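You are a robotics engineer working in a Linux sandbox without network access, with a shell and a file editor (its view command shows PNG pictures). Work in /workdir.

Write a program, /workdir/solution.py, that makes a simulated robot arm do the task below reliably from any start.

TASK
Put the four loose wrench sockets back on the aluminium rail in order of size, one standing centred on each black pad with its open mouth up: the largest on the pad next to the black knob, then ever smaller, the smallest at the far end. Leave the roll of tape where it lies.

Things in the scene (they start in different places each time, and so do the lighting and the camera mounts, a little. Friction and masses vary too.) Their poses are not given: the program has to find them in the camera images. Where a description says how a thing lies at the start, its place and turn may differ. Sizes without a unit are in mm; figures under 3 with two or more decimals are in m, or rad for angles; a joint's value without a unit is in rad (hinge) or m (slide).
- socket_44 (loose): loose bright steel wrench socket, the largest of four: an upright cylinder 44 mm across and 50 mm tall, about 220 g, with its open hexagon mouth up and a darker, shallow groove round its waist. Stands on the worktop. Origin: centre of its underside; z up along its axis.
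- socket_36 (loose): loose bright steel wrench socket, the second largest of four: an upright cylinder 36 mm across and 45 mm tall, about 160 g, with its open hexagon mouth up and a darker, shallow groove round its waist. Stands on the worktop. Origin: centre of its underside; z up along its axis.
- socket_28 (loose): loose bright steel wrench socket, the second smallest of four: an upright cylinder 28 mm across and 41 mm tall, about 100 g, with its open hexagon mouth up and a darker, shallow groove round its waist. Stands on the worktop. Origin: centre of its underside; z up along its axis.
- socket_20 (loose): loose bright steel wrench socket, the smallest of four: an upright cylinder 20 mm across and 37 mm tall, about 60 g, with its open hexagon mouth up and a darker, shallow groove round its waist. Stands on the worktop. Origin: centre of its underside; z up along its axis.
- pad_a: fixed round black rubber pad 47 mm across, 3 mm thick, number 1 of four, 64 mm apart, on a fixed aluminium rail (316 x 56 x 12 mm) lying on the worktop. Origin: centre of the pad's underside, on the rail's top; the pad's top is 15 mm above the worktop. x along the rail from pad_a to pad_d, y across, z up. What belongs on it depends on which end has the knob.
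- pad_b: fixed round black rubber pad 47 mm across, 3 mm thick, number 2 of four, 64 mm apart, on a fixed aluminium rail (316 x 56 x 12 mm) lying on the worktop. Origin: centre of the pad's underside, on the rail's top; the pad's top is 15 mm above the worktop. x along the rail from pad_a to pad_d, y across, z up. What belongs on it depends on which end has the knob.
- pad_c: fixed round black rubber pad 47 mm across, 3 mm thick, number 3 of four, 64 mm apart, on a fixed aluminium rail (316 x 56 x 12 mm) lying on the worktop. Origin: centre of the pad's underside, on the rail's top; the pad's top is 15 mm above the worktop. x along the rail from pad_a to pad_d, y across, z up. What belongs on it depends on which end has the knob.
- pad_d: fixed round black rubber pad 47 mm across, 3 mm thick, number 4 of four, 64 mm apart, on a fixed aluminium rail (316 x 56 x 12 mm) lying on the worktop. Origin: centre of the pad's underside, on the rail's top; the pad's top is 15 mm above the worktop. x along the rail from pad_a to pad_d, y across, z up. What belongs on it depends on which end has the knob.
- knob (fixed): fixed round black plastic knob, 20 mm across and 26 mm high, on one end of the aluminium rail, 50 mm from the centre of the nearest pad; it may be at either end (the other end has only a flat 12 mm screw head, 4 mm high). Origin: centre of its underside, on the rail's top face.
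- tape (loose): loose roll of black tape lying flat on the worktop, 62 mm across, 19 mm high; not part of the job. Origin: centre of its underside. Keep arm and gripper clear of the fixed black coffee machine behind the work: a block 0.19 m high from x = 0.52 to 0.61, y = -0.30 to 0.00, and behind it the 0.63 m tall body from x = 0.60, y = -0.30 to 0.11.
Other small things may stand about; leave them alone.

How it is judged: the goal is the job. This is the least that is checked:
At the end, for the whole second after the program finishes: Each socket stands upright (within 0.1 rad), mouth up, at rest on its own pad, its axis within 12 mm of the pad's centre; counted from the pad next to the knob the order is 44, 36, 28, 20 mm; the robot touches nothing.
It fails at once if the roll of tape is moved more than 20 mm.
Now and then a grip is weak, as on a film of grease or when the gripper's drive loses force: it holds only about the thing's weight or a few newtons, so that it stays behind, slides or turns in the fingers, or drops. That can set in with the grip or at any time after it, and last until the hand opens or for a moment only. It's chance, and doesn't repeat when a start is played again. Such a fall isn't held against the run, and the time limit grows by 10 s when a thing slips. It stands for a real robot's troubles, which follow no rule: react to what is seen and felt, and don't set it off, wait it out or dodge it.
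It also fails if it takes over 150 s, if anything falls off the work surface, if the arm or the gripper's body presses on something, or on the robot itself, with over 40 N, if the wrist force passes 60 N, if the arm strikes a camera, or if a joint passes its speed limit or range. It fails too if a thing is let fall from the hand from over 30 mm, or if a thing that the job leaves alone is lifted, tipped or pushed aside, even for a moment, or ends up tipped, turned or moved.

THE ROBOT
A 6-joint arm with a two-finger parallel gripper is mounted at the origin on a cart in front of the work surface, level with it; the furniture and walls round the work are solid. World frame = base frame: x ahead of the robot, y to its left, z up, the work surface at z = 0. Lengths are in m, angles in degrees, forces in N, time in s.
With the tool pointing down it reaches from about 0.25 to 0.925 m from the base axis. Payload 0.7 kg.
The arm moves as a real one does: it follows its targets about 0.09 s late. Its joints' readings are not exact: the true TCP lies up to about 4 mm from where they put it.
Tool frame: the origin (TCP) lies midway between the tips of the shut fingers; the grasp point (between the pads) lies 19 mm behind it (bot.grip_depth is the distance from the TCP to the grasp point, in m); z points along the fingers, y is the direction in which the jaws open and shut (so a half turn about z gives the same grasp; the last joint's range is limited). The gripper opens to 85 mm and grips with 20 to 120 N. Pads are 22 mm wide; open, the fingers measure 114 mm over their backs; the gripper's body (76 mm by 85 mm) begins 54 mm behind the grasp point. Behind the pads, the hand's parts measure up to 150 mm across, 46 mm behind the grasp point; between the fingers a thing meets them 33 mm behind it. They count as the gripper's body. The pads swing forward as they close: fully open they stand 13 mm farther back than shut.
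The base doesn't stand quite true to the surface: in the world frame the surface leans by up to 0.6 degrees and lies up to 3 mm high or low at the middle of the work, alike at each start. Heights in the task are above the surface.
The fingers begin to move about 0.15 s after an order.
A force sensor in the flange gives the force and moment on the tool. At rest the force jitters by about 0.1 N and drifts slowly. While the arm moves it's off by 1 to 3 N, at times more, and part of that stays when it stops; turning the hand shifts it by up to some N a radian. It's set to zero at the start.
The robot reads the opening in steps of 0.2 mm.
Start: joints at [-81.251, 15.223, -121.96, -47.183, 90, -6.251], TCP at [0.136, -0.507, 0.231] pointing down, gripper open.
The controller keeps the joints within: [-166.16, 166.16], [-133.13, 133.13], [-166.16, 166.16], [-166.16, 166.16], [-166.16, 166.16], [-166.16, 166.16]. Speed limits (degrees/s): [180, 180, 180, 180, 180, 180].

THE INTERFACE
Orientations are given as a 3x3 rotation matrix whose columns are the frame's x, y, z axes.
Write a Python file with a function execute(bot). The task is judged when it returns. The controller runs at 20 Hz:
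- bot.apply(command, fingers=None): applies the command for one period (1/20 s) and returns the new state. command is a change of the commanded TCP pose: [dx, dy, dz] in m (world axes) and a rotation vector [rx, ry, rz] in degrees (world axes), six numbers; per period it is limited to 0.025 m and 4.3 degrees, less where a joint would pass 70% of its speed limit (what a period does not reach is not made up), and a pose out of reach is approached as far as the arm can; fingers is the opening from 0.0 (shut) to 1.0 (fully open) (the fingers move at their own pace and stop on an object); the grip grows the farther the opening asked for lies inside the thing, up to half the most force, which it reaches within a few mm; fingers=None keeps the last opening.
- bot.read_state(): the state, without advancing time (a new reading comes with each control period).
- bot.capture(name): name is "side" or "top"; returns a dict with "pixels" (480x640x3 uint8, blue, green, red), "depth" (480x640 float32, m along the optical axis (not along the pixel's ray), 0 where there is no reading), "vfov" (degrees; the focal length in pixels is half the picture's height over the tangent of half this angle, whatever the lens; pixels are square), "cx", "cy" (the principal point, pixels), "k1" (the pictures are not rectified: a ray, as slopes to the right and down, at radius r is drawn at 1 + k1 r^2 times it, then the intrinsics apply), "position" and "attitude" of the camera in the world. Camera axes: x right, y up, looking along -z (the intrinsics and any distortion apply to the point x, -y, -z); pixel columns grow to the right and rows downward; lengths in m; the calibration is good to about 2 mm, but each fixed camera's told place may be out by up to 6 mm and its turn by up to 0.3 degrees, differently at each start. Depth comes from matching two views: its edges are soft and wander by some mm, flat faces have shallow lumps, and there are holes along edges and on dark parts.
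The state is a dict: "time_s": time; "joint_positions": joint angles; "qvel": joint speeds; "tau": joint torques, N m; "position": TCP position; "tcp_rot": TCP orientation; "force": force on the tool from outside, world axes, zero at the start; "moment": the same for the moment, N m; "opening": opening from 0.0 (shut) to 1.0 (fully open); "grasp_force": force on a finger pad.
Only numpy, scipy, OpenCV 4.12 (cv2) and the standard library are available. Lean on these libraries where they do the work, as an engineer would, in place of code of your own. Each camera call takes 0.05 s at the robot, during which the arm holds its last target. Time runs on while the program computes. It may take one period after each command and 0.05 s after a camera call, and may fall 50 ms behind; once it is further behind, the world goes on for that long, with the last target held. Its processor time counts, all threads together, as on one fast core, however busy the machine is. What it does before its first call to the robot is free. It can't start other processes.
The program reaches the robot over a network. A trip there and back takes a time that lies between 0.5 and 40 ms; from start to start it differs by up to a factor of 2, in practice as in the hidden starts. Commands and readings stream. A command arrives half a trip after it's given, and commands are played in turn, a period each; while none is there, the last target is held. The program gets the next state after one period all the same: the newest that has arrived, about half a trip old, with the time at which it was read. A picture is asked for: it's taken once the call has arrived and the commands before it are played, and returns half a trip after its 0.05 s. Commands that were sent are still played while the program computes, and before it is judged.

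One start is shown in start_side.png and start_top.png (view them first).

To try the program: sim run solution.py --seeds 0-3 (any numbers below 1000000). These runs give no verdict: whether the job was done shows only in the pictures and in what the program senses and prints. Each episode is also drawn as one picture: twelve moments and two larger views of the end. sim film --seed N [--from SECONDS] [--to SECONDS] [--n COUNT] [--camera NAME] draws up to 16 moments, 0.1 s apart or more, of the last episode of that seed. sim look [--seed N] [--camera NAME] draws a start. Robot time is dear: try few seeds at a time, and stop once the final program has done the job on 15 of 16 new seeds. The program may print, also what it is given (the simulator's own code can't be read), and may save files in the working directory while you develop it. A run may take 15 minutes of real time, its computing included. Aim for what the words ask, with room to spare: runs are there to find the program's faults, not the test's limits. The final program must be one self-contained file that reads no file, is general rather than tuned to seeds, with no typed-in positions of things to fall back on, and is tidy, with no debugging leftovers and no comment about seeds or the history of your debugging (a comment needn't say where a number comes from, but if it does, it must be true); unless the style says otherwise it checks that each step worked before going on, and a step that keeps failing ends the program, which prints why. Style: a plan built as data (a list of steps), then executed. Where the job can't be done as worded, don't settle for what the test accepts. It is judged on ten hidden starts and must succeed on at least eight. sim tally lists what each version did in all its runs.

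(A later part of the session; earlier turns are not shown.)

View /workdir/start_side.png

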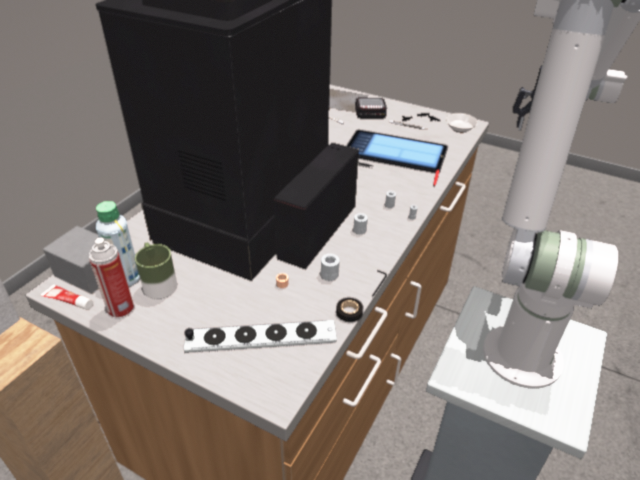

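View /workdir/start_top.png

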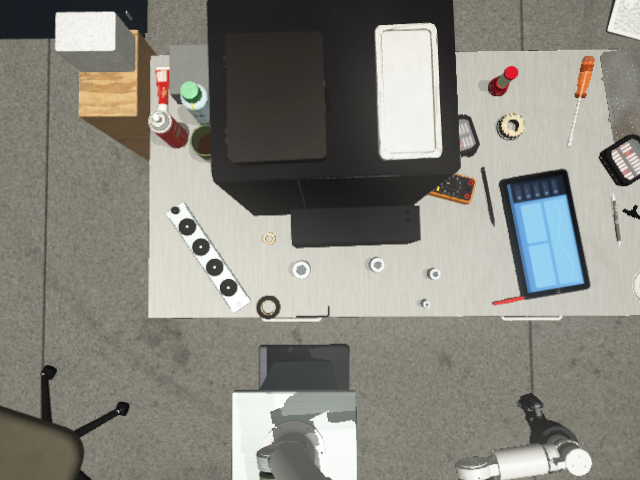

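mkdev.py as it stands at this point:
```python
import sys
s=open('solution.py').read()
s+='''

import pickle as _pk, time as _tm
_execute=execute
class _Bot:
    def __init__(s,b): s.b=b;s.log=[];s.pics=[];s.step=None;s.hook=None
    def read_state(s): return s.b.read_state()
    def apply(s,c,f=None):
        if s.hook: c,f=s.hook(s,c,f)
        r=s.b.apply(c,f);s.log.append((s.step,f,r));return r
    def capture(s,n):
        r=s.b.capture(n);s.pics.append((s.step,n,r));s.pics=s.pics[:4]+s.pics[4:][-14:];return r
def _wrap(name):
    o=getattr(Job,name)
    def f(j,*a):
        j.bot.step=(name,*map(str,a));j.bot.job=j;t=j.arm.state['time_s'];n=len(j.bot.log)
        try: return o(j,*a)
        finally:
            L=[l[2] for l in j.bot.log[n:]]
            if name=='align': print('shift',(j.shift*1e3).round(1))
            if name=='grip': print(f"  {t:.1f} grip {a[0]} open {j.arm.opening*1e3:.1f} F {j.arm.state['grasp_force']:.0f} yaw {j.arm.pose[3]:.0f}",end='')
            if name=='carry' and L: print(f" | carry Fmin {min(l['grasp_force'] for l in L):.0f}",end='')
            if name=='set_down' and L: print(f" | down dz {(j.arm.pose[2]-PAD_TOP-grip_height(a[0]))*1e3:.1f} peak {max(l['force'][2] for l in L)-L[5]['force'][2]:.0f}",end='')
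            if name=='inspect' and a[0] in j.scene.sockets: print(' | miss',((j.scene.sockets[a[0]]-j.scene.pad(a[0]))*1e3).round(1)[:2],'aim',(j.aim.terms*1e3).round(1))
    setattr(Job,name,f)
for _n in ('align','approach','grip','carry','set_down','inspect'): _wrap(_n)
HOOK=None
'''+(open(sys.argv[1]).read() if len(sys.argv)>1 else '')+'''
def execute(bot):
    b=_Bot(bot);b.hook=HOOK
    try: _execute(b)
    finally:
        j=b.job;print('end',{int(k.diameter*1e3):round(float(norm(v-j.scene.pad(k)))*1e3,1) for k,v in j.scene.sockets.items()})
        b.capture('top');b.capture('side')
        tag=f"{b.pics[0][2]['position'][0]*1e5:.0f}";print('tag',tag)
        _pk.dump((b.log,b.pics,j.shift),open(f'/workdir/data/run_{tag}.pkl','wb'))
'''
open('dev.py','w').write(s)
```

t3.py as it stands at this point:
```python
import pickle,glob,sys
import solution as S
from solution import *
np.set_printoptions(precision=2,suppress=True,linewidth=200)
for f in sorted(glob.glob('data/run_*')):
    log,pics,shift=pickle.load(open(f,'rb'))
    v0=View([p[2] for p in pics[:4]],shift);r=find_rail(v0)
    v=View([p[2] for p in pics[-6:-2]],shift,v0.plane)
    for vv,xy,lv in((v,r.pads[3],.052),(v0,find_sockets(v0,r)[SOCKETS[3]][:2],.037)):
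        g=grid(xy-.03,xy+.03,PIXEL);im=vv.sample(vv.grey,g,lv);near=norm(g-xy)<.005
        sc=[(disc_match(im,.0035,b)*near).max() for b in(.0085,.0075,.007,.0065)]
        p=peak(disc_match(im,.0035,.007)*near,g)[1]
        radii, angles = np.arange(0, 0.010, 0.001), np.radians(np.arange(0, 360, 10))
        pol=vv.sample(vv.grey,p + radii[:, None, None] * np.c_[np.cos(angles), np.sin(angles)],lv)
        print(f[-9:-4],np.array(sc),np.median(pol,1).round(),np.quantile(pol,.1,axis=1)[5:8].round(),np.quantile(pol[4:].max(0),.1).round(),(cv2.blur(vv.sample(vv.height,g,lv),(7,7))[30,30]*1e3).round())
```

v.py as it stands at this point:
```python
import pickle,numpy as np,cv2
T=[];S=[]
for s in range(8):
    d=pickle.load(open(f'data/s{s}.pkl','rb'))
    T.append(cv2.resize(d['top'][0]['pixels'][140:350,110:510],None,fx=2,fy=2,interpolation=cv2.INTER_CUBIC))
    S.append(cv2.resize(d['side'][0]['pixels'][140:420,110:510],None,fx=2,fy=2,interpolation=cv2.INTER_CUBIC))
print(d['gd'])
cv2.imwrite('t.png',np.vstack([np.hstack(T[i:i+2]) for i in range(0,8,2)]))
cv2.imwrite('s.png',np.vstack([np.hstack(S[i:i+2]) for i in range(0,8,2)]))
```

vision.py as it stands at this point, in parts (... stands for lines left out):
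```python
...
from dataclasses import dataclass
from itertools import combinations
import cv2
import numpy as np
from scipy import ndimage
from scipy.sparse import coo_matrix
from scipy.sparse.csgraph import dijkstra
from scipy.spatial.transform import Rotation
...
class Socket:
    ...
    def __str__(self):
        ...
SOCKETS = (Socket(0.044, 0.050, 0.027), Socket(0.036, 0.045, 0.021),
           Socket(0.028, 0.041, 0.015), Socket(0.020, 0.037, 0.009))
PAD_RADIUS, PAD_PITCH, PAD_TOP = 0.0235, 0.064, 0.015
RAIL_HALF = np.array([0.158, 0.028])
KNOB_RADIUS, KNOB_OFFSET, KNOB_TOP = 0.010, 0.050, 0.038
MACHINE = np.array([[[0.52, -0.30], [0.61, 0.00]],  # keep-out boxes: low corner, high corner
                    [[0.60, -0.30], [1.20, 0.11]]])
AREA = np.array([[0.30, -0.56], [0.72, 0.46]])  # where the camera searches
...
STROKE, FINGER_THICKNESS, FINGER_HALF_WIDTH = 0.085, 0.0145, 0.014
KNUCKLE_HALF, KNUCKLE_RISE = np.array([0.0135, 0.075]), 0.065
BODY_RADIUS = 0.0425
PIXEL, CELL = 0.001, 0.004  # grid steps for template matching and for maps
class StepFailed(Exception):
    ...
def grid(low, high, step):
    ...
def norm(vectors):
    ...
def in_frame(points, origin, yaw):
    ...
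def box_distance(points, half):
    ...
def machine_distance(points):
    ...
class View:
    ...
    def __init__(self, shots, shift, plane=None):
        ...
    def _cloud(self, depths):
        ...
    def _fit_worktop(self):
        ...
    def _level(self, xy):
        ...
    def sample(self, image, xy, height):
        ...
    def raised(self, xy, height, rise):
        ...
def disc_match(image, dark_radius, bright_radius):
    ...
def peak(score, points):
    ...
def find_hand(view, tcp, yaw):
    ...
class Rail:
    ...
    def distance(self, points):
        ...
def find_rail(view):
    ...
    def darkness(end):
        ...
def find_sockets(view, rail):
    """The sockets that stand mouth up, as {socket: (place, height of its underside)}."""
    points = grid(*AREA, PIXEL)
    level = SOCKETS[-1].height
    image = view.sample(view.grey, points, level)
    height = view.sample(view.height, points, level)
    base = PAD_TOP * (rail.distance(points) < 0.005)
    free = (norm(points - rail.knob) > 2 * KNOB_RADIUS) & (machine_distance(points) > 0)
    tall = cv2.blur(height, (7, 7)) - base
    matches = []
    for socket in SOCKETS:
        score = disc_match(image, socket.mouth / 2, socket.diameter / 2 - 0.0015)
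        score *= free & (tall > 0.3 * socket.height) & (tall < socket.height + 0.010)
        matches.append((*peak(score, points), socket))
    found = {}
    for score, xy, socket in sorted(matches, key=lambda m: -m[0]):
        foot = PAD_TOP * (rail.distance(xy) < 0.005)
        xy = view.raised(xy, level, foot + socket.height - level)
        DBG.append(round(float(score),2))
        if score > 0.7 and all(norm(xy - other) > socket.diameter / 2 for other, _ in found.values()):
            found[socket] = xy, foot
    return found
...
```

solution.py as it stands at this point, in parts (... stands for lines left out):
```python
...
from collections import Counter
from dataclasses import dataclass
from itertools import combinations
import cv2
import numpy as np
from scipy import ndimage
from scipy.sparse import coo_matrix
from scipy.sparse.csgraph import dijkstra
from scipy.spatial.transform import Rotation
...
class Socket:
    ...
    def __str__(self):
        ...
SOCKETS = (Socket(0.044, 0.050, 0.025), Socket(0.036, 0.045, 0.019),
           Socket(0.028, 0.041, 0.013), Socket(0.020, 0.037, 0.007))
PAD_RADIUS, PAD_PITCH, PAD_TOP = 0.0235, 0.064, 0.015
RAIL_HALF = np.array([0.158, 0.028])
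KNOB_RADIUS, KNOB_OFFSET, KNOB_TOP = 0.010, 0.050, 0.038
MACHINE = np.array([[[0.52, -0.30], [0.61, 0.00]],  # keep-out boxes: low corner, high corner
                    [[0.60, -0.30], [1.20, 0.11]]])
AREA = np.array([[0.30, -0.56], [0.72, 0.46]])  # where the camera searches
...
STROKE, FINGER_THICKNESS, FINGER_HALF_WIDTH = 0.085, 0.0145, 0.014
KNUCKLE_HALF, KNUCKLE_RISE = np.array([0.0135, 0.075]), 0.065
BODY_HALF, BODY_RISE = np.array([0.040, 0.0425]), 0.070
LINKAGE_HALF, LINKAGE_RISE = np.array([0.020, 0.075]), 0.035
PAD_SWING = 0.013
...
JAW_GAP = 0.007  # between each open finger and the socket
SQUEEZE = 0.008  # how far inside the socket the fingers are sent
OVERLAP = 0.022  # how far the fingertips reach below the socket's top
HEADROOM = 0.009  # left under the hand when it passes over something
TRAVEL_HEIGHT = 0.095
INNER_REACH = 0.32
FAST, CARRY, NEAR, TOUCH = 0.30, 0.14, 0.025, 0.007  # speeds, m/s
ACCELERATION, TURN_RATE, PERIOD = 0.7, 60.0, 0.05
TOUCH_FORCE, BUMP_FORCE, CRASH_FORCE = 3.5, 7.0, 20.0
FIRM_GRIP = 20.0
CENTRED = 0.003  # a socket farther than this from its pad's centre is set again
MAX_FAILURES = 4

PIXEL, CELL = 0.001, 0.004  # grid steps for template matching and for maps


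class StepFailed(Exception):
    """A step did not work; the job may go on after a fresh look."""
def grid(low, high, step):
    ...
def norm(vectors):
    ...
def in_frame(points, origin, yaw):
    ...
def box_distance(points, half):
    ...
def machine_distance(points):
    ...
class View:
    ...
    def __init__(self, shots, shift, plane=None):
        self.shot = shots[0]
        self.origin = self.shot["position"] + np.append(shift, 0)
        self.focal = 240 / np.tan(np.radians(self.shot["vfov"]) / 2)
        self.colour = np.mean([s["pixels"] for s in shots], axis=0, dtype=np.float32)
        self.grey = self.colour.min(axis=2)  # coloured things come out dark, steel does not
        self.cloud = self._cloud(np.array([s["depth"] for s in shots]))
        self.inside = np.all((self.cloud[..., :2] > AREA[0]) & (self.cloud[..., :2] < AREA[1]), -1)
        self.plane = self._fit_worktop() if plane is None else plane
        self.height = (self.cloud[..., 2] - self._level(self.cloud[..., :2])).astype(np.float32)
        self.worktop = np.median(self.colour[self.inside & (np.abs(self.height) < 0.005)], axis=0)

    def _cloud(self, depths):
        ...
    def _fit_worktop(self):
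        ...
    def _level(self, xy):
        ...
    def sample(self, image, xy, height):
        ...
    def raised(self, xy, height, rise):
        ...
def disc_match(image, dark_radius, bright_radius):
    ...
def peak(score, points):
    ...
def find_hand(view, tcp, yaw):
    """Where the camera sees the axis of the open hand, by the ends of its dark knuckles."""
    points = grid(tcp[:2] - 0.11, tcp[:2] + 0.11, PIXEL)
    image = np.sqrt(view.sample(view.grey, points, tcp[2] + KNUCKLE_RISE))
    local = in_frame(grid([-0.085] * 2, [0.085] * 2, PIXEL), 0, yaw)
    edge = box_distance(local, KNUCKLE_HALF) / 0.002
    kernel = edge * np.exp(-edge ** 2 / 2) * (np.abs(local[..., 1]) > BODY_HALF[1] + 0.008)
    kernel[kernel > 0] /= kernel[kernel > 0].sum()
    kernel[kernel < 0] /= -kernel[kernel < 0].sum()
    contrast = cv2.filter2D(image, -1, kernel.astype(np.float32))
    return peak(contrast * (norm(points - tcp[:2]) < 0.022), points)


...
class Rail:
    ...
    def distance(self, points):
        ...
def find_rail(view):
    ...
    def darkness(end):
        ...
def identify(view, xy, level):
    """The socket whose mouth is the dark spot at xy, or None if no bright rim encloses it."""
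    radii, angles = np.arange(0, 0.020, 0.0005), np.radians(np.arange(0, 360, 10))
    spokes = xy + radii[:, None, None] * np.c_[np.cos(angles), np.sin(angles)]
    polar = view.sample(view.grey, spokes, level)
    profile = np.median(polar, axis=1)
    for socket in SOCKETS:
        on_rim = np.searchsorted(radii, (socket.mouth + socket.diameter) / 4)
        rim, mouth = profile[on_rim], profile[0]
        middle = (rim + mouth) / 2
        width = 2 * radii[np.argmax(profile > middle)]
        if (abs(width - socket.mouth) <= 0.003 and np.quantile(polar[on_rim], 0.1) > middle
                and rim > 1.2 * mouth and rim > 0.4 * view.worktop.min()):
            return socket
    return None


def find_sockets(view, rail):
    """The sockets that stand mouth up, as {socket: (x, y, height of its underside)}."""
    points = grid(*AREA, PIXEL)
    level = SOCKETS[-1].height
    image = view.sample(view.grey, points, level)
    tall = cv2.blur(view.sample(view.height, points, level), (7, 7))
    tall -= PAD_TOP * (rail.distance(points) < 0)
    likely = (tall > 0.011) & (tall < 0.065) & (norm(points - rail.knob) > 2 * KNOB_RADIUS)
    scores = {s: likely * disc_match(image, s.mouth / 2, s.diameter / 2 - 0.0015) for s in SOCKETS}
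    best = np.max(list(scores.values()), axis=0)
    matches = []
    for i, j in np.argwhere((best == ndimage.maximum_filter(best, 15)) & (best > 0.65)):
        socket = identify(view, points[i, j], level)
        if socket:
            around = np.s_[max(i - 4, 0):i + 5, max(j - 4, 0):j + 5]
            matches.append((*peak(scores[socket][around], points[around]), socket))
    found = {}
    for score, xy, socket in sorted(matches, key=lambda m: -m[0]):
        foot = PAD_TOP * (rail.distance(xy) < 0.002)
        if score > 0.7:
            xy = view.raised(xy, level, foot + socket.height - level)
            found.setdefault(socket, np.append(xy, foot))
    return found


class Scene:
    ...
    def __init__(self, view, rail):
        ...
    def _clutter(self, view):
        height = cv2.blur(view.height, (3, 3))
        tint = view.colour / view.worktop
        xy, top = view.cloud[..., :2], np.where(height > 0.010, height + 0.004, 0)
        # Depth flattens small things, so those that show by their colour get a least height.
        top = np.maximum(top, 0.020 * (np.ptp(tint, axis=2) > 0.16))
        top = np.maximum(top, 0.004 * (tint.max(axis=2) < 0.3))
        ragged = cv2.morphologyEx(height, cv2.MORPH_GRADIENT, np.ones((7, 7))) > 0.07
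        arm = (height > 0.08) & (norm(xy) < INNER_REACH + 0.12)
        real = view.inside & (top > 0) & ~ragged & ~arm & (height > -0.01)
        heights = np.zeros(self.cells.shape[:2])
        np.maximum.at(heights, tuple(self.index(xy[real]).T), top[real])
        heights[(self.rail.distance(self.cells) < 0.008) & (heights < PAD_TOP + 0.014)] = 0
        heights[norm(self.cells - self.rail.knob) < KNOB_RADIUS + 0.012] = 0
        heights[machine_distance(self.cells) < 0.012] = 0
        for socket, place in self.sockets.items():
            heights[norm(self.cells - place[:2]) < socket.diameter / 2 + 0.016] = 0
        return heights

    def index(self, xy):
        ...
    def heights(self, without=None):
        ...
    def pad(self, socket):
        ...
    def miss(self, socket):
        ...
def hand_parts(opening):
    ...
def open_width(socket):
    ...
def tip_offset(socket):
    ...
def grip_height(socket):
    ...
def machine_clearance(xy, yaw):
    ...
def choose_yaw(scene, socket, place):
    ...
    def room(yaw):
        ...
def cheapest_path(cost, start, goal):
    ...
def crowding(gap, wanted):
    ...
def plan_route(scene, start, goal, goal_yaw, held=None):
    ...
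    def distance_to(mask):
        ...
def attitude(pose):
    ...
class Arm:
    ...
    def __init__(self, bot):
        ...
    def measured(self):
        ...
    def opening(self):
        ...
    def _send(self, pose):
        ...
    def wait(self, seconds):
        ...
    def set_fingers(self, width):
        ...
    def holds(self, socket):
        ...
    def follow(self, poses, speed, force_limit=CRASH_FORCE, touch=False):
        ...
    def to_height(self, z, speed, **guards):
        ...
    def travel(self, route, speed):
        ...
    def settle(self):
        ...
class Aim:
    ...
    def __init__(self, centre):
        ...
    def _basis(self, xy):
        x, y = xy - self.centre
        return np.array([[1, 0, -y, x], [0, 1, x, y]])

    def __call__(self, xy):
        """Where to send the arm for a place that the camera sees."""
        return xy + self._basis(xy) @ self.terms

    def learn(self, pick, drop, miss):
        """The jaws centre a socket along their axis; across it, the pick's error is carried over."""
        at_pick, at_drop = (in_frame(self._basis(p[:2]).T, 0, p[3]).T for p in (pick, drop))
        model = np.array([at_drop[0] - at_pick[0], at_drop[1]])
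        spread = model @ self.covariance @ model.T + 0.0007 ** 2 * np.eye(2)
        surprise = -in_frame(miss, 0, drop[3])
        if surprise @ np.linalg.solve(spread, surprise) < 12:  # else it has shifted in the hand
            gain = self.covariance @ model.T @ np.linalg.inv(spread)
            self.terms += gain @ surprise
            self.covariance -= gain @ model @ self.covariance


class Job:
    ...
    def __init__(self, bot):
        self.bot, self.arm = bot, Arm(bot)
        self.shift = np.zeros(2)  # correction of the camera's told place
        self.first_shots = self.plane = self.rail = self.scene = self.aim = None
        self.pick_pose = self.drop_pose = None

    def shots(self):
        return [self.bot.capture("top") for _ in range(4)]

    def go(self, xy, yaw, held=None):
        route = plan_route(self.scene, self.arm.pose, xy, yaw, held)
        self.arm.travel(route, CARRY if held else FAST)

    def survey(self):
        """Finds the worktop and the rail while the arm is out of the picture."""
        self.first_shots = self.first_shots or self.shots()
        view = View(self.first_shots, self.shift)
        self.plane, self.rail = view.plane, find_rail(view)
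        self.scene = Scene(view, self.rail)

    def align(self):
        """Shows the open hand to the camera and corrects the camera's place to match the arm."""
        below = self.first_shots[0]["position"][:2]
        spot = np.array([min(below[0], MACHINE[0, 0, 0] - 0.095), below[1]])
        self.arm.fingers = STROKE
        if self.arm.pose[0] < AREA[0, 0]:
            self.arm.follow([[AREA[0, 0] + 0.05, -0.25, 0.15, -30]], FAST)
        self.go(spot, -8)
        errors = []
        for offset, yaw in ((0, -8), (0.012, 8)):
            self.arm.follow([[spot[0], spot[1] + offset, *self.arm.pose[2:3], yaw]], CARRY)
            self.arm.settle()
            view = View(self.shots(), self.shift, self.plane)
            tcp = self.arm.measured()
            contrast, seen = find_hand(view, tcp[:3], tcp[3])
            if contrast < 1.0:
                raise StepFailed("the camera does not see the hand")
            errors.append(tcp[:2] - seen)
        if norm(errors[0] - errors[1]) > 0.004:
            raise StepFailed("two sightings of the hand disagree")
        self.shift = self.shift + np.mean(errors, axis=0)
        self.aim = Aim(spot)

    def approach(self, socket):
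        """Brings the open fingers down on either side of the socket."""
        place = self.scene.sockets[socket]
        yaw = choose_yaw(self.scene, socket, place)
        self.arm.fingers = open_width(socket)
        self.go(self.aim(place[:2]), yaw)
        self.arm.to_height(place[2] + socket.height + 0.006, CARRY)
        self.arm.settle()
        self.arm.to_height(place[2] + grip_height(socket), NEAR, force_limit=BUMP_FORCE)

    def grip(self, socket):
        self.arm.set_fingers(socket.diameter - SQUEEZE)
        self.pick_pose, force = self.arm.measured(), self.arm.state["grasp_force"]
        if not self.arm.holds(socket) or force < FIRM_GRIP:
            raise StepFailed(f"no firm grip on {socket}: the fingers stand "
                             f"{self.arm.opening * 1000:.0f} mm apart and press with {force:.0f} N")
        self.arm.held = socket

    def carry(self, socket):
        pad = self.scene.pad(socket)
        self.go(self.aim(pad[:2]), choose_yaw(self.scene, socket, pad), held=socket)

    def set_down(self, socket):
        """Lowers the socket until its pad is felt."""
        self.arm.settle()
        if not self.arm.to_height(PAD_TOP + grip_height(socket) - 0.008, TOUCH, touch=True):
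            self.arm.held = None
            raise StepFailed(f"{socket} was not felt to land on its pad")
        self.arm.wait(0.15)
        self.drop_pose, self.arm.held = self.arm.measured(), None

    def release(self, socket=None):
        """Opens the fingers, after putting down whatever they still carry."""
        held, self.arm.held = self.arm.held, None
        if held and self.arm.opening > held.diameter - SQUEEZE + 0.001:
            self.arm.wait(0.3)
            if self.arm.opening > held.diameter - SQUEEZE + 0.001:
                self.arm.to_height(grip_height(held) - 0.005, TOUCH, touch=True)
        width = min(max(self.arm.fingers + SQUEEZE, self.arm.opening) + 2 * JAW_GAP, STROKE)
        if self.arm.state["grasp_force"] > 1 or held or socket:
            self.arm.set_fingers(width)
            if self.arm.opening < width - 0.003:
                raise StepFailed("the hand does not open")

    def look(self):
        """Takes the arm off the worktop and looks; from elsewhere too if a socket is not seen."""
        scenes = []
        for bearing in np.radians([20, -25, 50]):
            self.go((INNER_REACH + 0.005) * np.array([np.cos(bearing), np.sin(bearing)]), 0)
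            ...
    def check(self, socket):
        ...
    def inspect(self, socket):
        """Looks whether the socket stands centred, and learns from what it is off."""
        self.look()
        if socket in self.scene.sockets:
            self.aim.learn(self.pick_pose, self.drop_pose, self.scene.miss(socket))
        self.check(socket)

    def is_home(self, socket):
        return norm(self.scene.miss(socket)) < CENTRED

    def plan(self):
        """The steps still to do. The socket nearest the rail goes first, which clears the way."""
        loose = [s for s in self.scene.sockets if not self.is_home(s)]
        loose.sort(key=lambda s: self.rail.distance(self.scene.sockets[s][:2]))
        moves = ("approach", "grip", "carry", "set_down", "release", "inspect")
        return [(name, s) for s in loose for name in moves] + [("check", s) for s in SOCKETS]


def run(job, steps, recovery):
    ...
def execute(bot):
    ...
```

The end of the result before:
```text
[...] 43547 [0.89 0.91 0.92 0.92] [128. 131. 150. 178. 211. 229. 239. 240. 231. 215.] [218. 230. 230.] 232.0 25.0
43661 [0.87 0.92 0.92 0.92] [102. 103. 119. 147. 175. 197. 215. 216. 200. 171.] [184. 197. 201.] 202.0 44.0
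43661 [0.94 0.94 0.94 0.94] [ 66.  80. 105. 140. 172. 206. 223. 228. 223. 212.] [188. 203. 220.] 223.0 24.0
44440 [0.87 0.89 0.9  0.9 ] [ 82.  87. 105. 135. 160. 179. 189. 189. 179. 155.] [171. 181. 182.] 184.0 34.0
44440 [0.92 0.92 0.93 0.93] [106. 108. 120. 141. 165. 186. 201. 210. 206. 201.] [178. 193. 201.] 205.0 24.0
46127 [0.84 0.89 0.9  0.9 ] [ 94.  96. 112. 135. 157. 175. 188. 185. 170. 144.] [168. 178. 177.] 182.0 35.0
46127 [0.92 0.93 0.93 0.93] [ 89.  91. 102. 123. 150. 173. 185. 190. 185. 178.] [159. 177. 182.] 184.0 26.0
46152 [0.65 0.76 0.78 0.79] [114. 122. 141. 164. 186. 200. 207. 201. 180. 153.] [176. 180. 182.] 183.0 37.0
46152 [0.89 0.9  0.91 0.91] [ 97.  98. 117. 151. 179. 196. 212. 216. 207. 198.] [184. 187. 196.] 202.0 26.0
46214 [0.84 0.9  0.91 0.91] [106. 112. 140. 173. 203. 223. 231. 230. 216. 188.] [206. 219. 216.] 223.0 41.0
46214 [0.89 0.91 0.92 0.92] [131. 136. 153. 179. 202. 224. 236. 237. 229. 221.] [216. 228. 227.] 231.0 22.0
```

```bash
cd /workdir; python3 - <<'E'
s=open('solution.py').read()
def cut(a,b,new):
    global s
    i=s.index(a);j=s.index(b,i);s=s[:i]+new+s[j:]
def rep(a,b):
    global s
    assert s.count(a)==1,a
    s=s.replace(a,b)
rep("s.diameter / 2 - 0.0015","s.diameter / 2 - 0.003")
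rep("(best > 0.65)","(best > 0.6)")
rep('''        if score > 0.7:
            xy = view.raised(xy, level, foot + socket.height - level)
            found.setdefault(socket, np.append(xy, foot))
''','''        xy = view.raised(xy, level, foot + socket.height - level)
        found.setdefault(socket, np.append(xy, foot))
''')
rep("for score, xy, socket in sorted","for _, xy, socket in sorted")
rep('''    kernel = edge * np.exp(-edge ** 2 / 2) * (np.abs(local[..., 1]) > BODY_HALF[1] + 0.008)
''','''    along, aside = local[..., 1], in_frame(view.origin[:2], tcp[:2], yaw)[1]
    # Seen from the side, the wrist hides the farther knuckle.
    outward = np.abs(along) if abs(aside) < 0.05 else along * np.sign(aside)
    kernel = edge * np.exp(-edge ** 2 / 2) * (outward > BODY_HALF[1] + 0.008)
''')
cut("    def learn(self","class Job",'''    def _update(self, model, surprise):
        spread = model @ self.covariance @ model.T + 0.0007 ** 2 * np.eye(len(model))
        if surprise @ np.linalg.solve(spread, surprise) < 12:  # outliers, such as a slip, are ignored
            gain = self.covariance @ model.T @ np.linalg.inv(spread)
            self.terms += gain @ surprise
            self.covariance -= gain @ model @ self.covariance

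    def learn_from_hand(self, tcp, seen):
        """A single knuckle tells well where the hand is in x only."""
        self._update(self._basis(seen)[:1], (tcp - self(seen))[:1])

    def learn_from_socket(self, pick, drop, miss):
        """The jaws centre a socket along their axis; across it, the pick's error is carried over."""
        at_pick, at_drop = (in_frame(self._basis(p[:2]).T, 0, p[3]).T for p in (pick, drop))
        self._update(np.array([at_drop[0] - at_pick[0], at_drop[1]]), -in_frame(miss, 0, drop[3]))


''')
rep("self.aim.learn(","self.aim.learn_from_socket(")
cut("    def align(self","    def approach",'''    def sight_hand(self, xy, yaw):
        """Holds the open hand at xy; returns where the arm and where the camera put it."""
        self.go(xy, yaw)
        self.arm.settle()
        view = View(self.shots(), self.shift, self.plane)
        pose = self.arm.measured()
        contrast, seen = find_hand(view, pose[:3], pose[3])
        if contrast < 1.0:
            raise StepFailed("the camera does not see the hand")
        return pose[:2], seen

    def align(self):
        """Shows the hand to the camera, aside and then right below it, to match the two."""
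        below = self.first_shots[0]["position"][:2]
        spot = np.array([min(below[0], MACHINE[0, 0, 0] - 0.095), below[1]])
        aside = spot - [0, 0.25]
        self.arm.follow([[*aside, self.arm.pose[2], 0]], FAST)
        tcp, seen = self.sight_hand(aside, 0)
        errors = [np.subtract(*self.sight_hand(spot + [0, offset], yaw))
                  for offset, yaw in ((0, -8), (0.012, 8))]
        if norm(errors[0] - errors[1]) > 0.004:
            raise StepFailed("two sightings of the hand disagree")
        correction = np.mean(errors, axis=0)
        self.shift = self.shift + correction
        self.aim = Aim(spot)
        self.aim.learn_from_hand(tcp, seen + correction)

''')
open('solution.py','w').write(s)
s=open('mkdev.py').read()
rep("(j.shift*1e3).round(1)","(j.shift*1e3).round(1),(j.aim.terms*1e3).round(1) if j.aim else None")
open('mkdev.py','w').write(s)
E
cat > t4.py <<'E'
import pickle,glob,sys
import solution as S
from solution import *
o=S.peak;L=[]
def pk(a,b):
    r=o(a,b);L.append(round(float(r[0]),2));return r
S.peak=pk
for f in sorted(glob.glob('data/run_*')):
    log,pics,shift=pickle.load(open(f,'rb'))
    v0=View([p[2] for p in pics[:4]],shift);r=find_rail(v0)
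    for sl in (pics[:4],pics[-14:-10],pics[-10:-6],pics[-6:-2]):
        v=View([p[2] for p in sl],shift,v0.plane);L.clear();n=len(find_sockets(v,r));print(f[-9:-4],n,L,end=' | ')
    print()
for s in range(8):
    v=View(pickle.load(open(f'data/s{s}.pkl','rb'))['top'],np.zeros(2));r=find_rail(v);L.clear();print(len(find_sockets(v,r)),L)
E
python3 t4.py; sed -n '/^class Arm/,/^# ----.*the job/p' solution.py
```

```text
43547 4 [0.97, 0.91, 0.95, 0.97] | 43547 4 [0.97, 0.92, 0.68, 0.97, 0.96] | 43547 4 [0.68, 0.7, 0.92, 0.97, 0.95, 0.96] | 43547 4 [0.92, 0.95, 0.96, 0.97] | 
43661 4 [0.96, 0.95, 0.96, 0.93] | 43661 4 [0.96, 0.93, 0.54, 0.96, 0.94] | 43661 4 [0.93, 0.7, 0.96, 0.96, 0.94] | 43661 4 [0.96, 0.96, 0.94, 0.92] | 
44440 4 [0.96, 0.91, 0.96, 0.96] | 44440 4 [0.91, 0.96, 0.96, 0.94] | 44440 4 [0.91, 0.96, 0.96, 0.94] | 44440 4 [0.96, 0.96, 0.94, 0.92] | 
46127 4 [0.95, 0.93, 0.62, 0.91, 0.94] | 46127 4 [0.95, 0.91, 0.94, 0.95] | 46127 4 [0.66, 0.95, 0.62, 0.91, 0.94, 0.95] | 46127 4 [0.62, 0.92, 0.94, 0.95, 0.95, 0.63] | 
46152 4 [0.96, 0.95, 0.95, 0.61, 0.89, 0.68] | 46152 4 [0.61, 0.95, 0.61, 0.95, 0.94, 0.79] | 46152 4 [0.61, 0.95, 0.95, 0.94, 0.79] | 46152 4 [0.6, 0.95, 0.61, 0.95, 0.94, 0.79] | 
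46214 4 [0.95, 0.91, 0.96, 0.95] | 46214 4 [0.95, 0.89, 0.95, 0.95] | 46214 4 [0.89, 0.95, 0.95, 0.95] | 46214 4 [0.89, 0.95, 0.96, 0.95] | 
4 [0.93, 0.96, 0.94, 0.96]
4 [0.59, 0.93, 0.93, 0.95, 0.95]
4 [0.95, 0.95, 0.92, 0.96]
4 [0.96, 0.95, 0.95, 0.61, 0.69, 0.9]
4 [0.95, 0.91, 0.96, 0.95]
4 [0.95, 0.95, 0.96, 0.94, 0.62]
4 [0.96, 0.92, 0.96, 0.96]
4 [0.95, 0.94, 0.92, 0.94, 0.6]
class Arm:
    """Moves the downward-pointing hand through poses (x, y, z, yaw), watching force and grip."""

    def __init__(self, bot):
        self.bot = bot
        self.state = bot.read_state()
        self.pose = self.measured()
        self.fingers = STROKE
        self.held = None

    def measured(self):
        x_axis = self.state["tcp_rot"][:, 0]
        return np.append(self.state["position"], np.degrees(np.arctan2(x_axis[1], x_axis[0])))

    @property
    def opening(self):
        return self.state["opening"] * STROKE

    def _send(self, pose):
        turn = (attitude(pose) * attitude(self.pose).inv()).as_rotvec(degrees=True)
        self.state = self.bot.apply(np.append(pose[:3] - self.pose[:3], turn), self.fingers / STROKE)
        self.pose = np.array(pose)

    def wait(self, seconds):
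        """Holds still and returns the mean force of the last readings."""
        forces = []
        for _ in range(round(seconds / PERIOD)):
            self._send(self.pose)
            forces.append(self.state["force"])
        return np.mean(forces[-3:], axis=0)

    def set_fingers(self, width):
        """Moves the fingers and waits until they have stopped."""
        self.fingers = width
        self.wait(0.3)
        for _ in range(20):
            before = self.opening
            self.wait(0.1)
            if abs(self.opening - before) < 0.0003:
                break

    def holds(self, socket):
        return -0.005 < self.opening - socket.diameter < 0.003

    def follow(self, poses, speed, force_limit=CRASH_FORCE, touch=False):
        """Runs through the poses. Contact is a failure, unless touch is what is asked for."""
        poses = np.vstack([self.pose, poses])
        legs = np.diff(poses, axis=0)
        turning = np.abs(legs[:, 3:]).max(axis=1) * speed / TURN_RATE
        way = np.append(0, np.cumsum(np.maximum(norm(legs[:, :3]), turning)))
        ticks = max(int(np.ceil(way[-1] / speed / PERIOD)), 1)
        ramp = np.hanning(int(speed / ACCELERATION / PERIOD) + 3)
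        progress = np.cumsum(np.convolve(np.ones(ticks), ramp[1:-1]))
        rest = self.wait(PERIOD)
        for s in progress * way[-1] / progress[-1]:
            self._send([np.interp(s, way, column) for column in poses.T] * np.ones(1))
            if self.held and not self.holds(self.held):
                raise StepFailed(f"{self.held} has slipped from the hand")
            push = self.state["force"] - rest
            if norm(push) > force_limit or (touch and push[2] > TOUCH_FORCE):
                self._send(np.append(self.state["position"], self.pose[3:]))
                if touch and push[2] > TOUCH_FORCE:
                    return True
                raise StepFailed(f"the hand ran into something ({norm(push):.0f} N)")
        return False

    def to_height(self, z, speed, **guards):
        return self.follow([[*self.pose[:2], z, *self.pose[3:]]], speed, **guards)

    def travel(self, route, speed):
        if route[0, 2] > self.pose[2] + 0.005:
            self.to_height(route[0, 2], speed)
        self.follow(route, speed)

    def settle(self):
        """Lets the arm come to rest and checks that it is where it was sent."""
        self.wait(0.3)
        miss = norm(self.state["position"] - self.pose[:3])
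        if miss > 0.004:
            self.pose = self.measured()
            raise StepFailed(f"the arm stopped {miss * 1000:.0f} mm from its goal")


# ---------------------------------------------------------------- the job
```

```bash
cd /workdir; cat > t5.py <<'E'
import pickle,glob,itertools,numpy as np
from collections import defaultdict
R=defaultdict(list)
for f in sorted(glob.glob('data/run_*')):
    log,pics,shift=pickle.load(open(f,'rb'))
    for k,g in itertools.groupby(log,key=lambda l:l[0]):
        g=[l[2] for l in g];F=np.array([s['force'] for s in g]);z=np.array([s['position'][2] for s in g])
        if not k: continue
        if k[0]=='set_down': R['down'].append((F[6:-9,2]-F[6,2]).max())
        elif k[0]=='approach': R['appr'].append(np.linalg.norm(F[-22:]-F[-23],axis=1).max())
        if k[0] in('carry','inspect','align','approach'): R[k[0]].append(np.linalg.norm(F-F[0],axis=1).max())
        if k[0]=='carry' and g[-1]['grasp_force']<5: print([(round(s['position'][2]*1e3),round(s['opening']*85,1),round(s['grasp_force'])) for s in g])
for k in R: print(k,np.sort(R[k])[::-1][:8].round(1))
E
python3 t5.py
cat > t6.py <<'E'
import pickle,glob,sys
import solution as S
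from solution import *
o=S.identify
def idf(v,xy,l):
    r=o(v,xy,l)
    if r: L.append((xy,r))
    return r
S.identify=idf
for f in sorted(glob.glob('data/run_*')):
    log,pics,shift=pickle.load(open(f,'rb'))
    v0=View([p[2] for p in pics[:4]],shift);r=find_rail(v0)
    for sl in (pics[:4],pics[-10:-6],pics[-6:-2]):
        v=View([p[2] for p in sl],shift,v0.plane);L=[];F=find_sockets(v,r)
        for xy,k in L:
            if norm(F[k][:2]-xy)>.012: print(f[-9:-4],k,xy,min(norm(p[:2]-xy)-q.diameter/2 for q,p in F.items()).round(3),r.distance(xy).round(3))
E
python3 t6.py
```

```text
[(25, 42.3, 61), (25, 42.3, 61), (25, 43.2, 20), (25, 43.5, 6), (25, 43.5, 6), (29, 43.5, 5), (34, 43.5, 4), (41, 43.5, 3), (47, 43.5, 3), (51, 41.1, 0), (54, 36.2, 0), (56, 35.9, 0), (55, 35.9, 0), (55, 35.9, 0), (55, 35.9, 0), (55, 39.5, 0), (55, 46.7, 0), (55, 54.0, 0), (55, 57.8, 0), (55, 58.0, 0), (55, 58.0, 0), (55, 58.0, 0), (56, 58.0, 0), (56, 58.0, 0), (56, 58.0, 0), (56, 58.0, 0), (57, 58.0, 0), (60, 58.0, 0), (64, 58.0, 0), (71, 58.0, 0), (78, 58.0, 0), (85, 58.0, 0), (91, 58.0, 0), (95, 58.0, 0), (97, 58.0, 0), (97, 58.0, 0), (96, 58.0, 0), (96, 58.0, 0), (96, 58.0, 0), (96, 58.0, 0), (97, 58.0, 0), (96, 58.0, 0), (96, 58.0, 0), (96, 58.0, 0), (96, 58.0, 0), (96, 58.0, 0), (96, 58.0, 0), (97, 58.0, 0), (97, 58.0, 0), (98, 58.0, 0), (97, 58.0, 0), (97, 58.0, 0), (97, 58.0, 0), (97, 58.0, 0), (97, 58.0, 0), (97, 58.0, 0), (96, 58.0, 0), (96, 58.0, 0)]
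[(21, 35.2, 20), (21, 35.5, 7), (21, 35.5, 6), (21, 35.5, 6), (21, 35.5, 6), (25, 35.5, 5), (30, 35.5, 4), (37, 35.5, 3), (43, 35.2, 4), (48, 30.5, 0), (51, 28.2, 0), (52, 28.0, 0), (52, 28.0, 0), (52, 28.0, 0), (52, 28.0, 0), (52, 28.0, 0), (52, 28.0, 0), (52, 28.0, 0), (52, 28.0, 0), (52, 31.5, 0), (52, 38.8, 0), (52, 46.0, 0), (52, 49.8, 0), (52, 50.0, 0), (52, 50.0, 0), (52, 50.0, 0), (52, 50.0, 0), (52, 50.0, 0), (52, 50.0, 0), (52, 50.0, 0), (53, 50.0, 0), (56, 50.0, 0), (61, 50.0, 0), (68, 50.0, 0), (76, 50.0, 0), (84, 50.0, 0), (91, 50.0, 0), (95, 50.0, 0), (97, 50.0, 0), (97, 50.0, 0), (96, 50.0, 0), (96, 50.0, 0), (96, 50.0, 0), (96, 50.0, 0), (96, 50.0, 0), (95, 50.0, 0), (95, 50.0, 0), (95, 50.0, 0), (95, 50.0, 0), (95, 50.0, 0), (95, 50.0, 0), (95, 50.0, 0), (96, 50.0, 0), (97, 50.0, 0), (97, 50.0, 0), (97, 50.0, 0), (97, 50.0, 0), (97, 50.0, 0), (97, 50.0, 0), (97, 50.0, 0), (97, 50.0, 0), (97, 50.0, 0), (97, 50.0, 0), (97, 50.0, 0), (97, 50.0, 0), (97, 50.0, 0), (97, 50.0, 0), (97, 50.0, 0), (96, 50.0, 0), (96, 50.0, 0), (95, 50.0, 0), (95, 50.0, 0), (95, 50.0, 0), (95, 50.0, 0), (95, 50.0, 0), (95, 50.0, 0), (95, 50.0, 0), (95, 50.0, 0)]
align [8.8 7.7 6.9 6.3 5.4 5.1]
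appr [2.3 2.2 2.1 2.1 2.  2.  2.  1.9]
approach [6.1 5.6 5.3 5.2 5.  5.  4.9 4.6]
carry [11.9 11.3 11.2 10.8  8.4  7.6  7.5  7.3]
down [13.5 13.2 12.6 11.6 11.6 11.5 11.4 11.1]
inspect [5.  5.  4.9 4.7 4.7 4.6 4.6 4.5]
43547 the 20 mm socket [0.305 0.195] 0.132 0.076
43547 the 20 mm socket [0.308 0.181] 0.128 0.069
43661 the 36 mm socket [ 0.438 -0.418] 0.004 0.606
46127 the 20 mm socket [0.427 0.137] 0.188 0.004
46127 the 28 mm socket [0.3   0.195] 0.132 0.075
46127 the 20 mm socket [0.427 0.137] 0.027 0.004
46127 the 20 mm socket [0.427 0.137] 0.027 0.004
46127 the 20 mm socket [0.642 0.24 ] 0.007 -0.005
46152 the 20 mm socket [ 0.465 -0.06 ] 0.002 0.201
46152 the 28 mm socket [ 0.481 -0.346] 0.003 0.475
46152 the 20 mm socket [0.376 0.176] 0.006 -0.005
46152 the 20 mm socket [0.376 0.176] 0.006 -0.005
46152 the 20 mm socket [0.444 0.203] 0.005 -0.006
```

```bash
cd /workdir; python3 - <<'E'
s=open('solution.py').read()
def cut(a,b,new):
    global s
    i=s.index(a);j=s.index(b,i);s=s[:i]+new+s[j:]
def rep(a,b):
    global s
    assert s.count(a)==1,a
    s=s.replace(a,b)
rep('''< 0.005)], axis=0)
''','''< 0.005)], axis=0)
        self.tint = np.ptp(self.colour / self.worktop, axis=2)  # 0 for shades of the worktop's grey
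''')
rep('''        tint = view.colour / view.worktop
''','')
rep("np.ptp(tint, axis=2) > 0.16","view.tint > 0.16")
rep("(tint.max(axis=2) < 0.3)","(view.grey < 0.3 * view.worktop.min())")
rep('''and rim > 1.2 * mouth and rim > 0.4 * view.worktop.min()):''','''and rim > 1.2 * mouth and rim > 0.4 * view.worktop.min()
                and np.median(view.sample(view.tint, spokes, level)[on_rim]) < 0.25):''')
rep("no bright rim encloses","no steel rim encloses")
cut("    tall = cv2.blur(view","    scores =",'''    height = view.sample(view.height, points, level)
    tall = cv2.blur(height, (7, 7)) - PAD_TOP * (rail.distance(points) < 0.006)
    likely = ((tall > 0.008) & (ndimage.maximum_filter(height, 21) < 0.085)
              & (norm(points - rail.knob) > 2 * KNOB_RADIUS))
''')
rep("(best > 0.6)","(best > 0.65)")
rep('''        found.setdefault(socket, np.append(xy, foot))
''','''        if all(norm(xy - p[:2]) > (socket.diameter + s.diameter) / 2 - 0.004 for s, p in found.items()):
            found.setdefault(socket, np.append(xy, foot))
''')
cut("    def wait(self","    def set_fingers",'''    def wait(self, seconds):
        for _ in range(round(seconds / PERIOD)):
            self._send(self.pose)

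''')
cut("    def holds(self","    def travel",'''    def check_grip(self):
        if not -0.005 < self.opening - self.held.diameter < 0.003:
            raise StepFailed(f"{self.held} is not in the hand")
        # Higher up, the socket is over something and it is safer to carry on.
        if self.state["grasp_force"] < FIRM_GRIP and self.pose[2] < self.held.height + HEADROOM:
            raise StepFailed(f"the grip on {self.held} is weak ({self.state['grasp_force']:.0f} N)")

    def follow(self, poses, speed, force_limit=CRASH_FORCE, touch=False):
        """Runs through the poses; True if, with touch, it was stopped by contact from below."""
        poses = np.vstack([self.pose, poses])
        legs = np.diff(poses, axis=0)
        turning = np.abs(legs[:, 3]) * speed / TURN_RATE
        way = np.append(0, np.cumsum(np.maximum(norm(legs[:, :3]), turning)))
        ticks = max(int(np.ceil(way[-1] / speed / PERIOD)), 1)
        ramp = np.hanning(int(speed / ACCELERATION / PERIOD) + 3)[1:-1]
        progress = np.cumsum(np.convolve(np.ones(ticks), ramp))
        rest = self.state["force"]
        for done in progress * way[-1] / progress[-1]:
            self._send(np.array([np.interp(done, way, column) for column in poses.T]))
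            push = self.state["force"] - rest
            touched = touch and push[2] > TOUCH_FORCE
            if touched or norm(push) > force_limit:
                lead = self.pose[:3] - self.state["position"]
                self._send(self.pose - np.append(np.clip(lead, -0.014, 0.014), 0))
                if touched:
                    return True
                raise StepFailed(f"the hand ran into something ({norm(push):.0f} N)")
            if self.held:
                self.check_grip()
        return False

    def to_height(self, z, speed, **guards):
        return self.follow([[*self.pose[:2], z, self.pose[3]]], speed, **guards)

    def land(self, expected):
        """Lowers the hand until contact is felt; an early one must be felt twice to be believed."""
        last = np.inf
        while self.to_height(expected - 0.008, TOUCH, touch=True):
            self.wait(0.2)
            if self.pose[2] < expected + 0.004 or last - self.pose[2] < 0.001:
                return True
            last = self.pose[2]
            self.to_height(last + 0.002, NEAR)
            self.wait(0.3)
        return False

''')
rep("self.pose = np.array(pose)","self.pose = pose")
cut("    def survey(self","    def sight_hand",'''    def survey(self):
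        """Finds the worktop, the rail and the sockets while the arm is out of the picture."""
        self.first_shots = self.shots()
        self.interpret_survey()

    def interpret_survey(self):
        view = View(self.first_shots, self.shift)
        self.plane, self.rail = view.plane, find_rail(view)
        self.scene = Scene(view, self.rail)

''')
rep("self.arm.fingers = open_width(socket)","self.arm.fingers = self.gap = open_width(socket)")
rep("        self.pick_pose = self.drop_pose = None\n","        self.pick_pose = self.drop_pose = None\n        self.gap = STROKE  # opening that clears the socket being worked on\n")
cut("    def grip(self","    def carry",'''    def grip(self, socket):
        self.arm.set_fingers(socket.diameter - SQUEEZE)
        self.pick_pose, self.arm.held = self.arm.measured(), socket
        self.arm.check_grip()

''')
cut("    def set_down","    def look",'''    def set_down(self, socket):
        """Lowers the socket until its pad is felt."""
        self.arm.settle()
        landed = self.arm.land(PAD_TOP + grip_height(socket))
        self.drop_pose, self.arm.held = self.arm.measured(), None
        if not landed:
            raise StepFailed(f"{socket} was not felt to land on its pad")

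    def unload(self):
        """Puts down, where the hand is, a socket that is still between the fingers."""
        socket, self.arm.held = self.arm.held, None
        self.arm.wait(0.3)
        if socket and self.arm.opening > self.arm.fingers + 0.002:
            ground = PAD_TOP * (self.rail.distance(self.arm.pose[:2]) < 0)
            self.arm.land(ground + grip_height(socket))

    def release(self):
        self.arm.set_fingers(self.gap)
        if self.arm.opening < self.gap - 0.003:
            raise StepFailed("the hand does not open")

''')
rep('''        return norm(self.scene.miss(socket)) < CENTRED
''','''        """Centred on its pad; judged less finely once there is no time left to set it again."""
        late = self.arm.state["time_s"] > LATE
        return norm(self.scene.miss(socket)) < CENTRED * (2 if late else 1)
''')
rep("MAX_FAILURES = 4","LATE = 130.0  # s\nMAX_FAILURES = 4")
i=s.index('        moves = ("approach"')
s=s[:i]+'''        steps = []
        for socket in loose:
            steps += [("approach", socket), ("grip", socket), ("carry", socket),
                      ("set_down", socket), ("release",), ("inspect", socket)]
        return steps + [("check", socket) for socket in SOCKETS]


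SETUP = [("survey",), ("align",), ("interpret_survey",)]
RECOVERY = [("unload",), ("release",), ("look",), ("plan",)]


def run(job, steps, recovery=()):
    """Executes the steps. A failed one is followed by the recovery, or else simply tried again."""
    steps, failures = list(steps), Counter()
    while steps:
        step = name, *arguments = steps.pop(0)
        try:
            if name == "plan":
                steps = job.plan()
            else:
                getattr(job, name)(*arguments)
        except StepFailed as reason:
            failures[step] += 1
            print(f"{job.arm.state['time_s']:.1f} s: {name} failed: {reason}")
            if failures[step] >= MAX_FAILURES:
                print(f"Giving up: {name} failed {MAX_FAILURES} times: {reason}")
                return False
            steps = list(recovery) or [step] + steps
    return True


def execute(bot):
    job = Job(bot)
    if not run(job, SETUP):
        return
    if run(job, job.plan(), RECOVERY):
        worst = max(norm(job.scene.miss(socket)) for socket in SOCKETS)
        print(f"Done: the four sockets stand in order, within {worst * 1000:.1f} mm of their pads' centres.")
    else:
        run(job, [("unload",), ("release",)])
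'''
open('solution.py','w').write(s)
E
python3 t4.py; sed -i "s/for _n in ('align'/for _n in ('unload','release','align'/" mkdev.py; python3 mkdev.py; rm data/probe*; sim run dev.py --seeds 9-14
```

```text
43547 4 [0.97, 0.91, 0.95, 0.97] | 43547 4 [0.97, 0.92, 0.97, 0.96] | 43547 4 [0.92, 0.97, 0.95, 0.96] | 43547 4 [0.92, 0.95, 0.96, 0.97] | 
43661 4 [0.96, 0.95, 0.96, 0.93, 0.54] | 43661 4 [0.96, 0.93, 0.62, 0.96, 0.94] | 43661 4 [0.93, 0.8, 0.96, 0.96, 0.94] | 43661 4 [0.96, 0.96, 0.94, 0.92] | 
44440 4 [0.96, 0.91, 0.96, 0.96] | 44440 4 [0.91, 0.96, 0.96, 0.94] | 44440 4 [0.91, 0.96, 0.96, 0.94] | 44440 4 [0.96, 0.96, 0.94, 0.92] | 
46127 4 [0.95, 0.93, 0.91, 0.94] | 46127 4 [0.95, 0.91, 0.94, 0.95] | 46127 4 [0.95, 0.91, 0.94, 0.95] | 46127 4 [0.92, 0.94, 0.95, 0.95] | 
46152 4 [0.96, 0.95, 0.95, 0.89, 0.7] | 46152 4 [0.95, 0.95, 0.94, 0.79] | 46152 4 [0.95, 0.95, 0.94, 0.79] | 46152 4 [0.95, 0.95, 0.94, 0.79] | 
46214 4 [0.95, 0.91, 0.96, 0.95] | 46214 4 [0.95, 0.89, 0.95, 0.95] | 46214 4 [0.89, 0.95, 0.95, 0.95] | 46214 4 [0.89, 0.95, 0.96, 0.95] | 
4 [0.93, 0.96, 0.94, 0.96]
4 [0.69, 0.93, 0.93, 0.95, 0.95]
4 [0.95, 0.95, 0.92, 0.96]
4 [0.96, 0.95, 0.95, 0.9, 0.69]
4 [0.95, 0.91, 0.96, 0.95]
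4 [0.95, 0.95, 0.96, 0.94, 0.59]
4 [0.96, 0.92, 0.96, 0.96]
4 [0.95, 0.94, 0.92, 0.63, 0.94]
seed 9: ran (81.66 s, 2.85 s of it while the program computed)
  peaks (forces smoothed over 0.04 s; joint_speed as a share of its limit): {'wrist_N': 7.06, 'joint_speed': 0.49}
  printed:
    shift [-8.6 -0.5] [ 0.3  0.   4.8 -0. ]
      10.6 grip the 20 mm socket open 18.1 F 59 yaw 28 | carry Fmin 59 | down dz 0.1 peak 9 | miss [1.6 0.7] aim [-0.2 -0.1  7.7 -2.1]
      24.8 grip the 36 mm socket open 34.1 F 60 yaw 28 | carry Fmin 60 | down dz 0.4 peak 6 | miss [1.7 0.2] aim [-0.7 -0.3 10.5 -3.4]
      44.5 grip the 28 mm socket open 26.1 F 60 yaw 28 | carry Fmin 60 | down dz 1.3 peak 7 | miss [0.8 1.3] aim [-0.6 -0.5 11.2 -5. ]
      63.1 grip the 44 mm socket open 42.0 F 62 yaw 28 | carry Fmin 62 | down dz 2.1 peak 7 | miss [-1.2  0.9] aim [-0.3 -0.3  9.9 -5.9]
    Done: the four sockets stand in order, within 1.7 mm of their pads' centres.
    end {36: 1.7, 44: 1.5, 28: 1.5, 20: 1.7}
    tag 43421
seed 10: ran (88.64 s, 3.86 s of it while the program computed)
  peaks (forces smoothed over 0.04 s; joint_speed as a share of its limit): {'wrist_N': 13.09, 'joint_speed': 0.38}
  printed:
    shift [-1.3 -0.8] [ 0.2  0.   2.8 -0. ]
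      11.0 grip the 36 mm socket open 34.3 F 60 yaw -0 | carry Fmin 60 | down dz 0.1 peak 9 | miss [2.1 0.6] aim [-0.7 -0.3  7.9 -2.4]
      26.3 grip the 20 mm socket open 18.1 F 59 yaw 10 | carry Fmin 59 | down dz 0.8 peak 13 | miss [1.5 0.2] aim [-1.2 -0.5 10.4 -2.7]
      41.9 grip the 28 mm socket open 26.1 F 60 yaw 5 | carry Fmin 1442.5 s: carry failed: the grip on the 28 mm socket is weak (14 N)
      52.4 grip the 28 mm socket open 26.1 F 60 yaw 5 | carry Fmin 60 | down dz 1.4 peak 9 | miss [-1.   0.6] aim [-0.9 -0.5  9.2 -3. ]
      70.2 grip the 44 mm socket open 42.0 F 63 yaw 30 | carry Fmin 62 | down dz 1.8 peak 7 | miss [-1.1  0.8] aim [-0.5 -0.6  8.5 -2.9]
    Done: the four sockets stand in order, within 2.2 mm of their pads' centres.
    end {36: 2.2, 44: 1.4, 28: 1.2, 20: 1.5}
    tag 44923
seed 11: ran (97.07 s, 3.83 s of it while the program computed)
  peaks (forces smoothed over 0.04 s; joint_speed as a share of its limit): {'wrist_N': 11.47, 'joint_speed': 0.39}
  printed:
    shift [6.2 3.4] [ 0.2  0.   3.8 -0. ]
      10.5 grip the 44 mm socket open 42.3 F 61 yaw 6 | carry Fmin 61 | down dz 0.3 peak 9 | miss [1.4 3.1] aim [ 0.1 -1.2  5.  -4.9]
    21.6 s: inspect failed: the 44 mm socket stands 3.4 mm off its pad's centre
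      27.5 grip the 44 mm socket open 42.3 F 61 yaw 6 | carry Fmin 61 | down dz 0.6 peak 8 | miss [0.1 0.4] aim [ 0.1 -1.3  4.8 -5.1]
      40.7 grip the 28 mm socket open 26.1 F 59 yaw 6 | carry Fmin 741.3 s: carry failed: the grip on the 28 mm socket is weak (7 N)
      50.1 grip the 28 mm socket open 26.1 F 59 yaw 6 | carry Fmin 59 | down dz 1.1 peak 12 | miss [1.1 0.1] aim [-0.2 -1.5  6.4 -5.2]
      65.9 grip the 20 mm socket open 17.9 F 59 yaw 6 | carry Fmin 59 | down dz 1.7 peak 13 | miss [ 0.1 -0.5] aim [-0.2 -1.4  6.4 -5.1]
      82.4 grip the 36 mm socket open 34.1 F 61 yaw 6 | carry Fmin 60 | down dz 1.7 peak 11 | miss [-0.4  0.2] aim [-0.1 -1.5  6.2 -5. ]
    Done: the four sockets stand in order, within 1.1 mm of their pads' centres.
    end {36: 0.5, 28: 1.1, 44: 0.4, 20: 0.5}
    tag 43748
seed 12: ran (88.79 s, 3.68 s of it while the program computed)
  peaks (forces smoothed over 0.04 s; joint_speed as a share of its limit): {'wrist_N': 9.76, 'joint_speed': 0.42}
  printed:
    shift [-1.6 -2.9] [ 0.4  0.   6.2 -0. ]
      10.9 grip the 44 mm socket open 42.3 F 61 yaw -0 | carry Fmin 2011.8 s: carry failed: the grip on the 44 mm socket is weak (20 N)
      22.8 grip the 44 mm socket open 42.3 F 61 yaw -0 | carry Fmin 61 | down dz 0.1 peak 7 | miss [1.3 0.2] aim [-0.  -0.2  8.6 -1.7]
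      38.7 grip the 28 mm socket open 26.1 F 60 yaw 11 | carry Fmin 59 | down dz 0.6 peak 9 | miss [1.7 0.7] aim [-0.4 -0.6 11.  -2.3]
      54.6 grip the 20 mm socket open 17.9 F 59 yaw 11 | carry Fmin 59 | down dz 4.2 peak 163.5 s: set_down failed: the grip on the 20 mm socket is weak (17 N)
      72.9 grip the 36 mm socket open 34.1 F 61 yaw 11 | carry Fmin 60 | down dz 1.7 peak 7 | miss [-0.2  0.1] aim [-0.4 -0.6 10.8 -2.3]
    Done: the four sockets stand in order, within 1.8 mm of their pads' centres.
    end {44: 1.3, 36: 0.2, 28: 1.8, 20: 0.8}
    tag 44121
seed 13: ran (77.57 s, 2.97 s of it while the program computed)
  peaks (forces smoothed over 0.04 s; joint_speed as a share of its limit): {'wrist_N': 10.1, 'joint_speed': 0.51}
  printed:
    shift [-5.   0.1] [ 0.3  0.   5.1 -0. ]
      10.8 grip the 44 mm socket open 42.3 F 61 yaw -0 | carry Fmin 61 | down dz 1.0 peak 10 | miss [0.9 1. ] aim [-0.  -0.6  7.3 -1.2]
      25.1 grip the 36 mm socket open 34.1 F 60 yaw 13 | carry Fmin 60 | down dz 0.7 peak 12 | miss [1.4 0.2] aim [-0.4 -0.5  9.4 -2.6]
      41.2 grip the 28 mm socket open 26.1 F 60 yaw 13 | carry Fmin 59 | down dz 1.1 peak 9 | miss [-0.1  0.4] aim [-0.3 -0.5  9.2 -2.9]
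      60.0 grip the 20 mm socket open 17.9 F 59 yaw 10 | carry Fmin 59 | down dz 1.3 peak 7 | miss [-0.8  0.4] aim [-0.2 -0.5  8.5 -3.1]
    Done: the four sockets stand in order, within 1.4 mm of their pads' centres.
    end {44: 1.3, 36: 1.4, 28: 0.4, 20: 0.9}
    tag 46033
seed 14: ran (79.94 s, 3.27 s of it while the program computed)
  peaks (forces smoothed over 0.04 s; joint_speed as a share of its limit): {'wrist_N': 10.14, 'joint_speed': 0.47}
  printed:
    shift [ 0.6 -4. ] [0.  0.  0.5 0. ]
      10.9 grip the 20 mm socket open 18.1 F 59 yaw -0 | carry Fmin 59 | down dz -0.1 peak 9 | miss [2.  0.7] aim [-0.5 -0.5  3.6 -2.9]
      29.1 grip the 28 mm socket open 26.1 F 59 yaw 50 | carry Fmin 59 | down dz 0.4 peak 9 | miss [0.1 0.4] aim [-0.5 -0.4  3.5 -3.4]
      46.9 grip the 44 mm socket open 42.0 F 62 yaw 31 | carry Fmin 61 | down dz 1.9 peak 11 | miss [ 0.3 -0.3] aim [-0.5 -0.4  3.6 -3.4]
      64.3 grip the 36 mm socket open 34.1 F 61 yaw 31 | carry Fmin 60 | down dz 2.2 peak 11 | miss [-0.3 -0. ] aim [-0.5 -0.3  3.4 -3.3]
    Done: the four sockets stand in order, within 2.1 mm of their pads' centres.
    end {36: 0.3, 44: 0.4, 28: 0.4, 20: 2.1}
    tag 43631
seed 9 drawn, picture: /workdir/pics/film_27_9.png
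seed 10 drawn, picture: /workdir/pics/film_27_10.png
seed 11 drawn, picture: /workdir/pics/film_27_11.png
seed 12 drawn, picture: /workdir/pics/film_27_12.png
seed 13 drawn, picture: /workdir/pics/film_27_13.png
seed 14 drawn, picture: /workdir/pics/film_27_14.png
6 run
```

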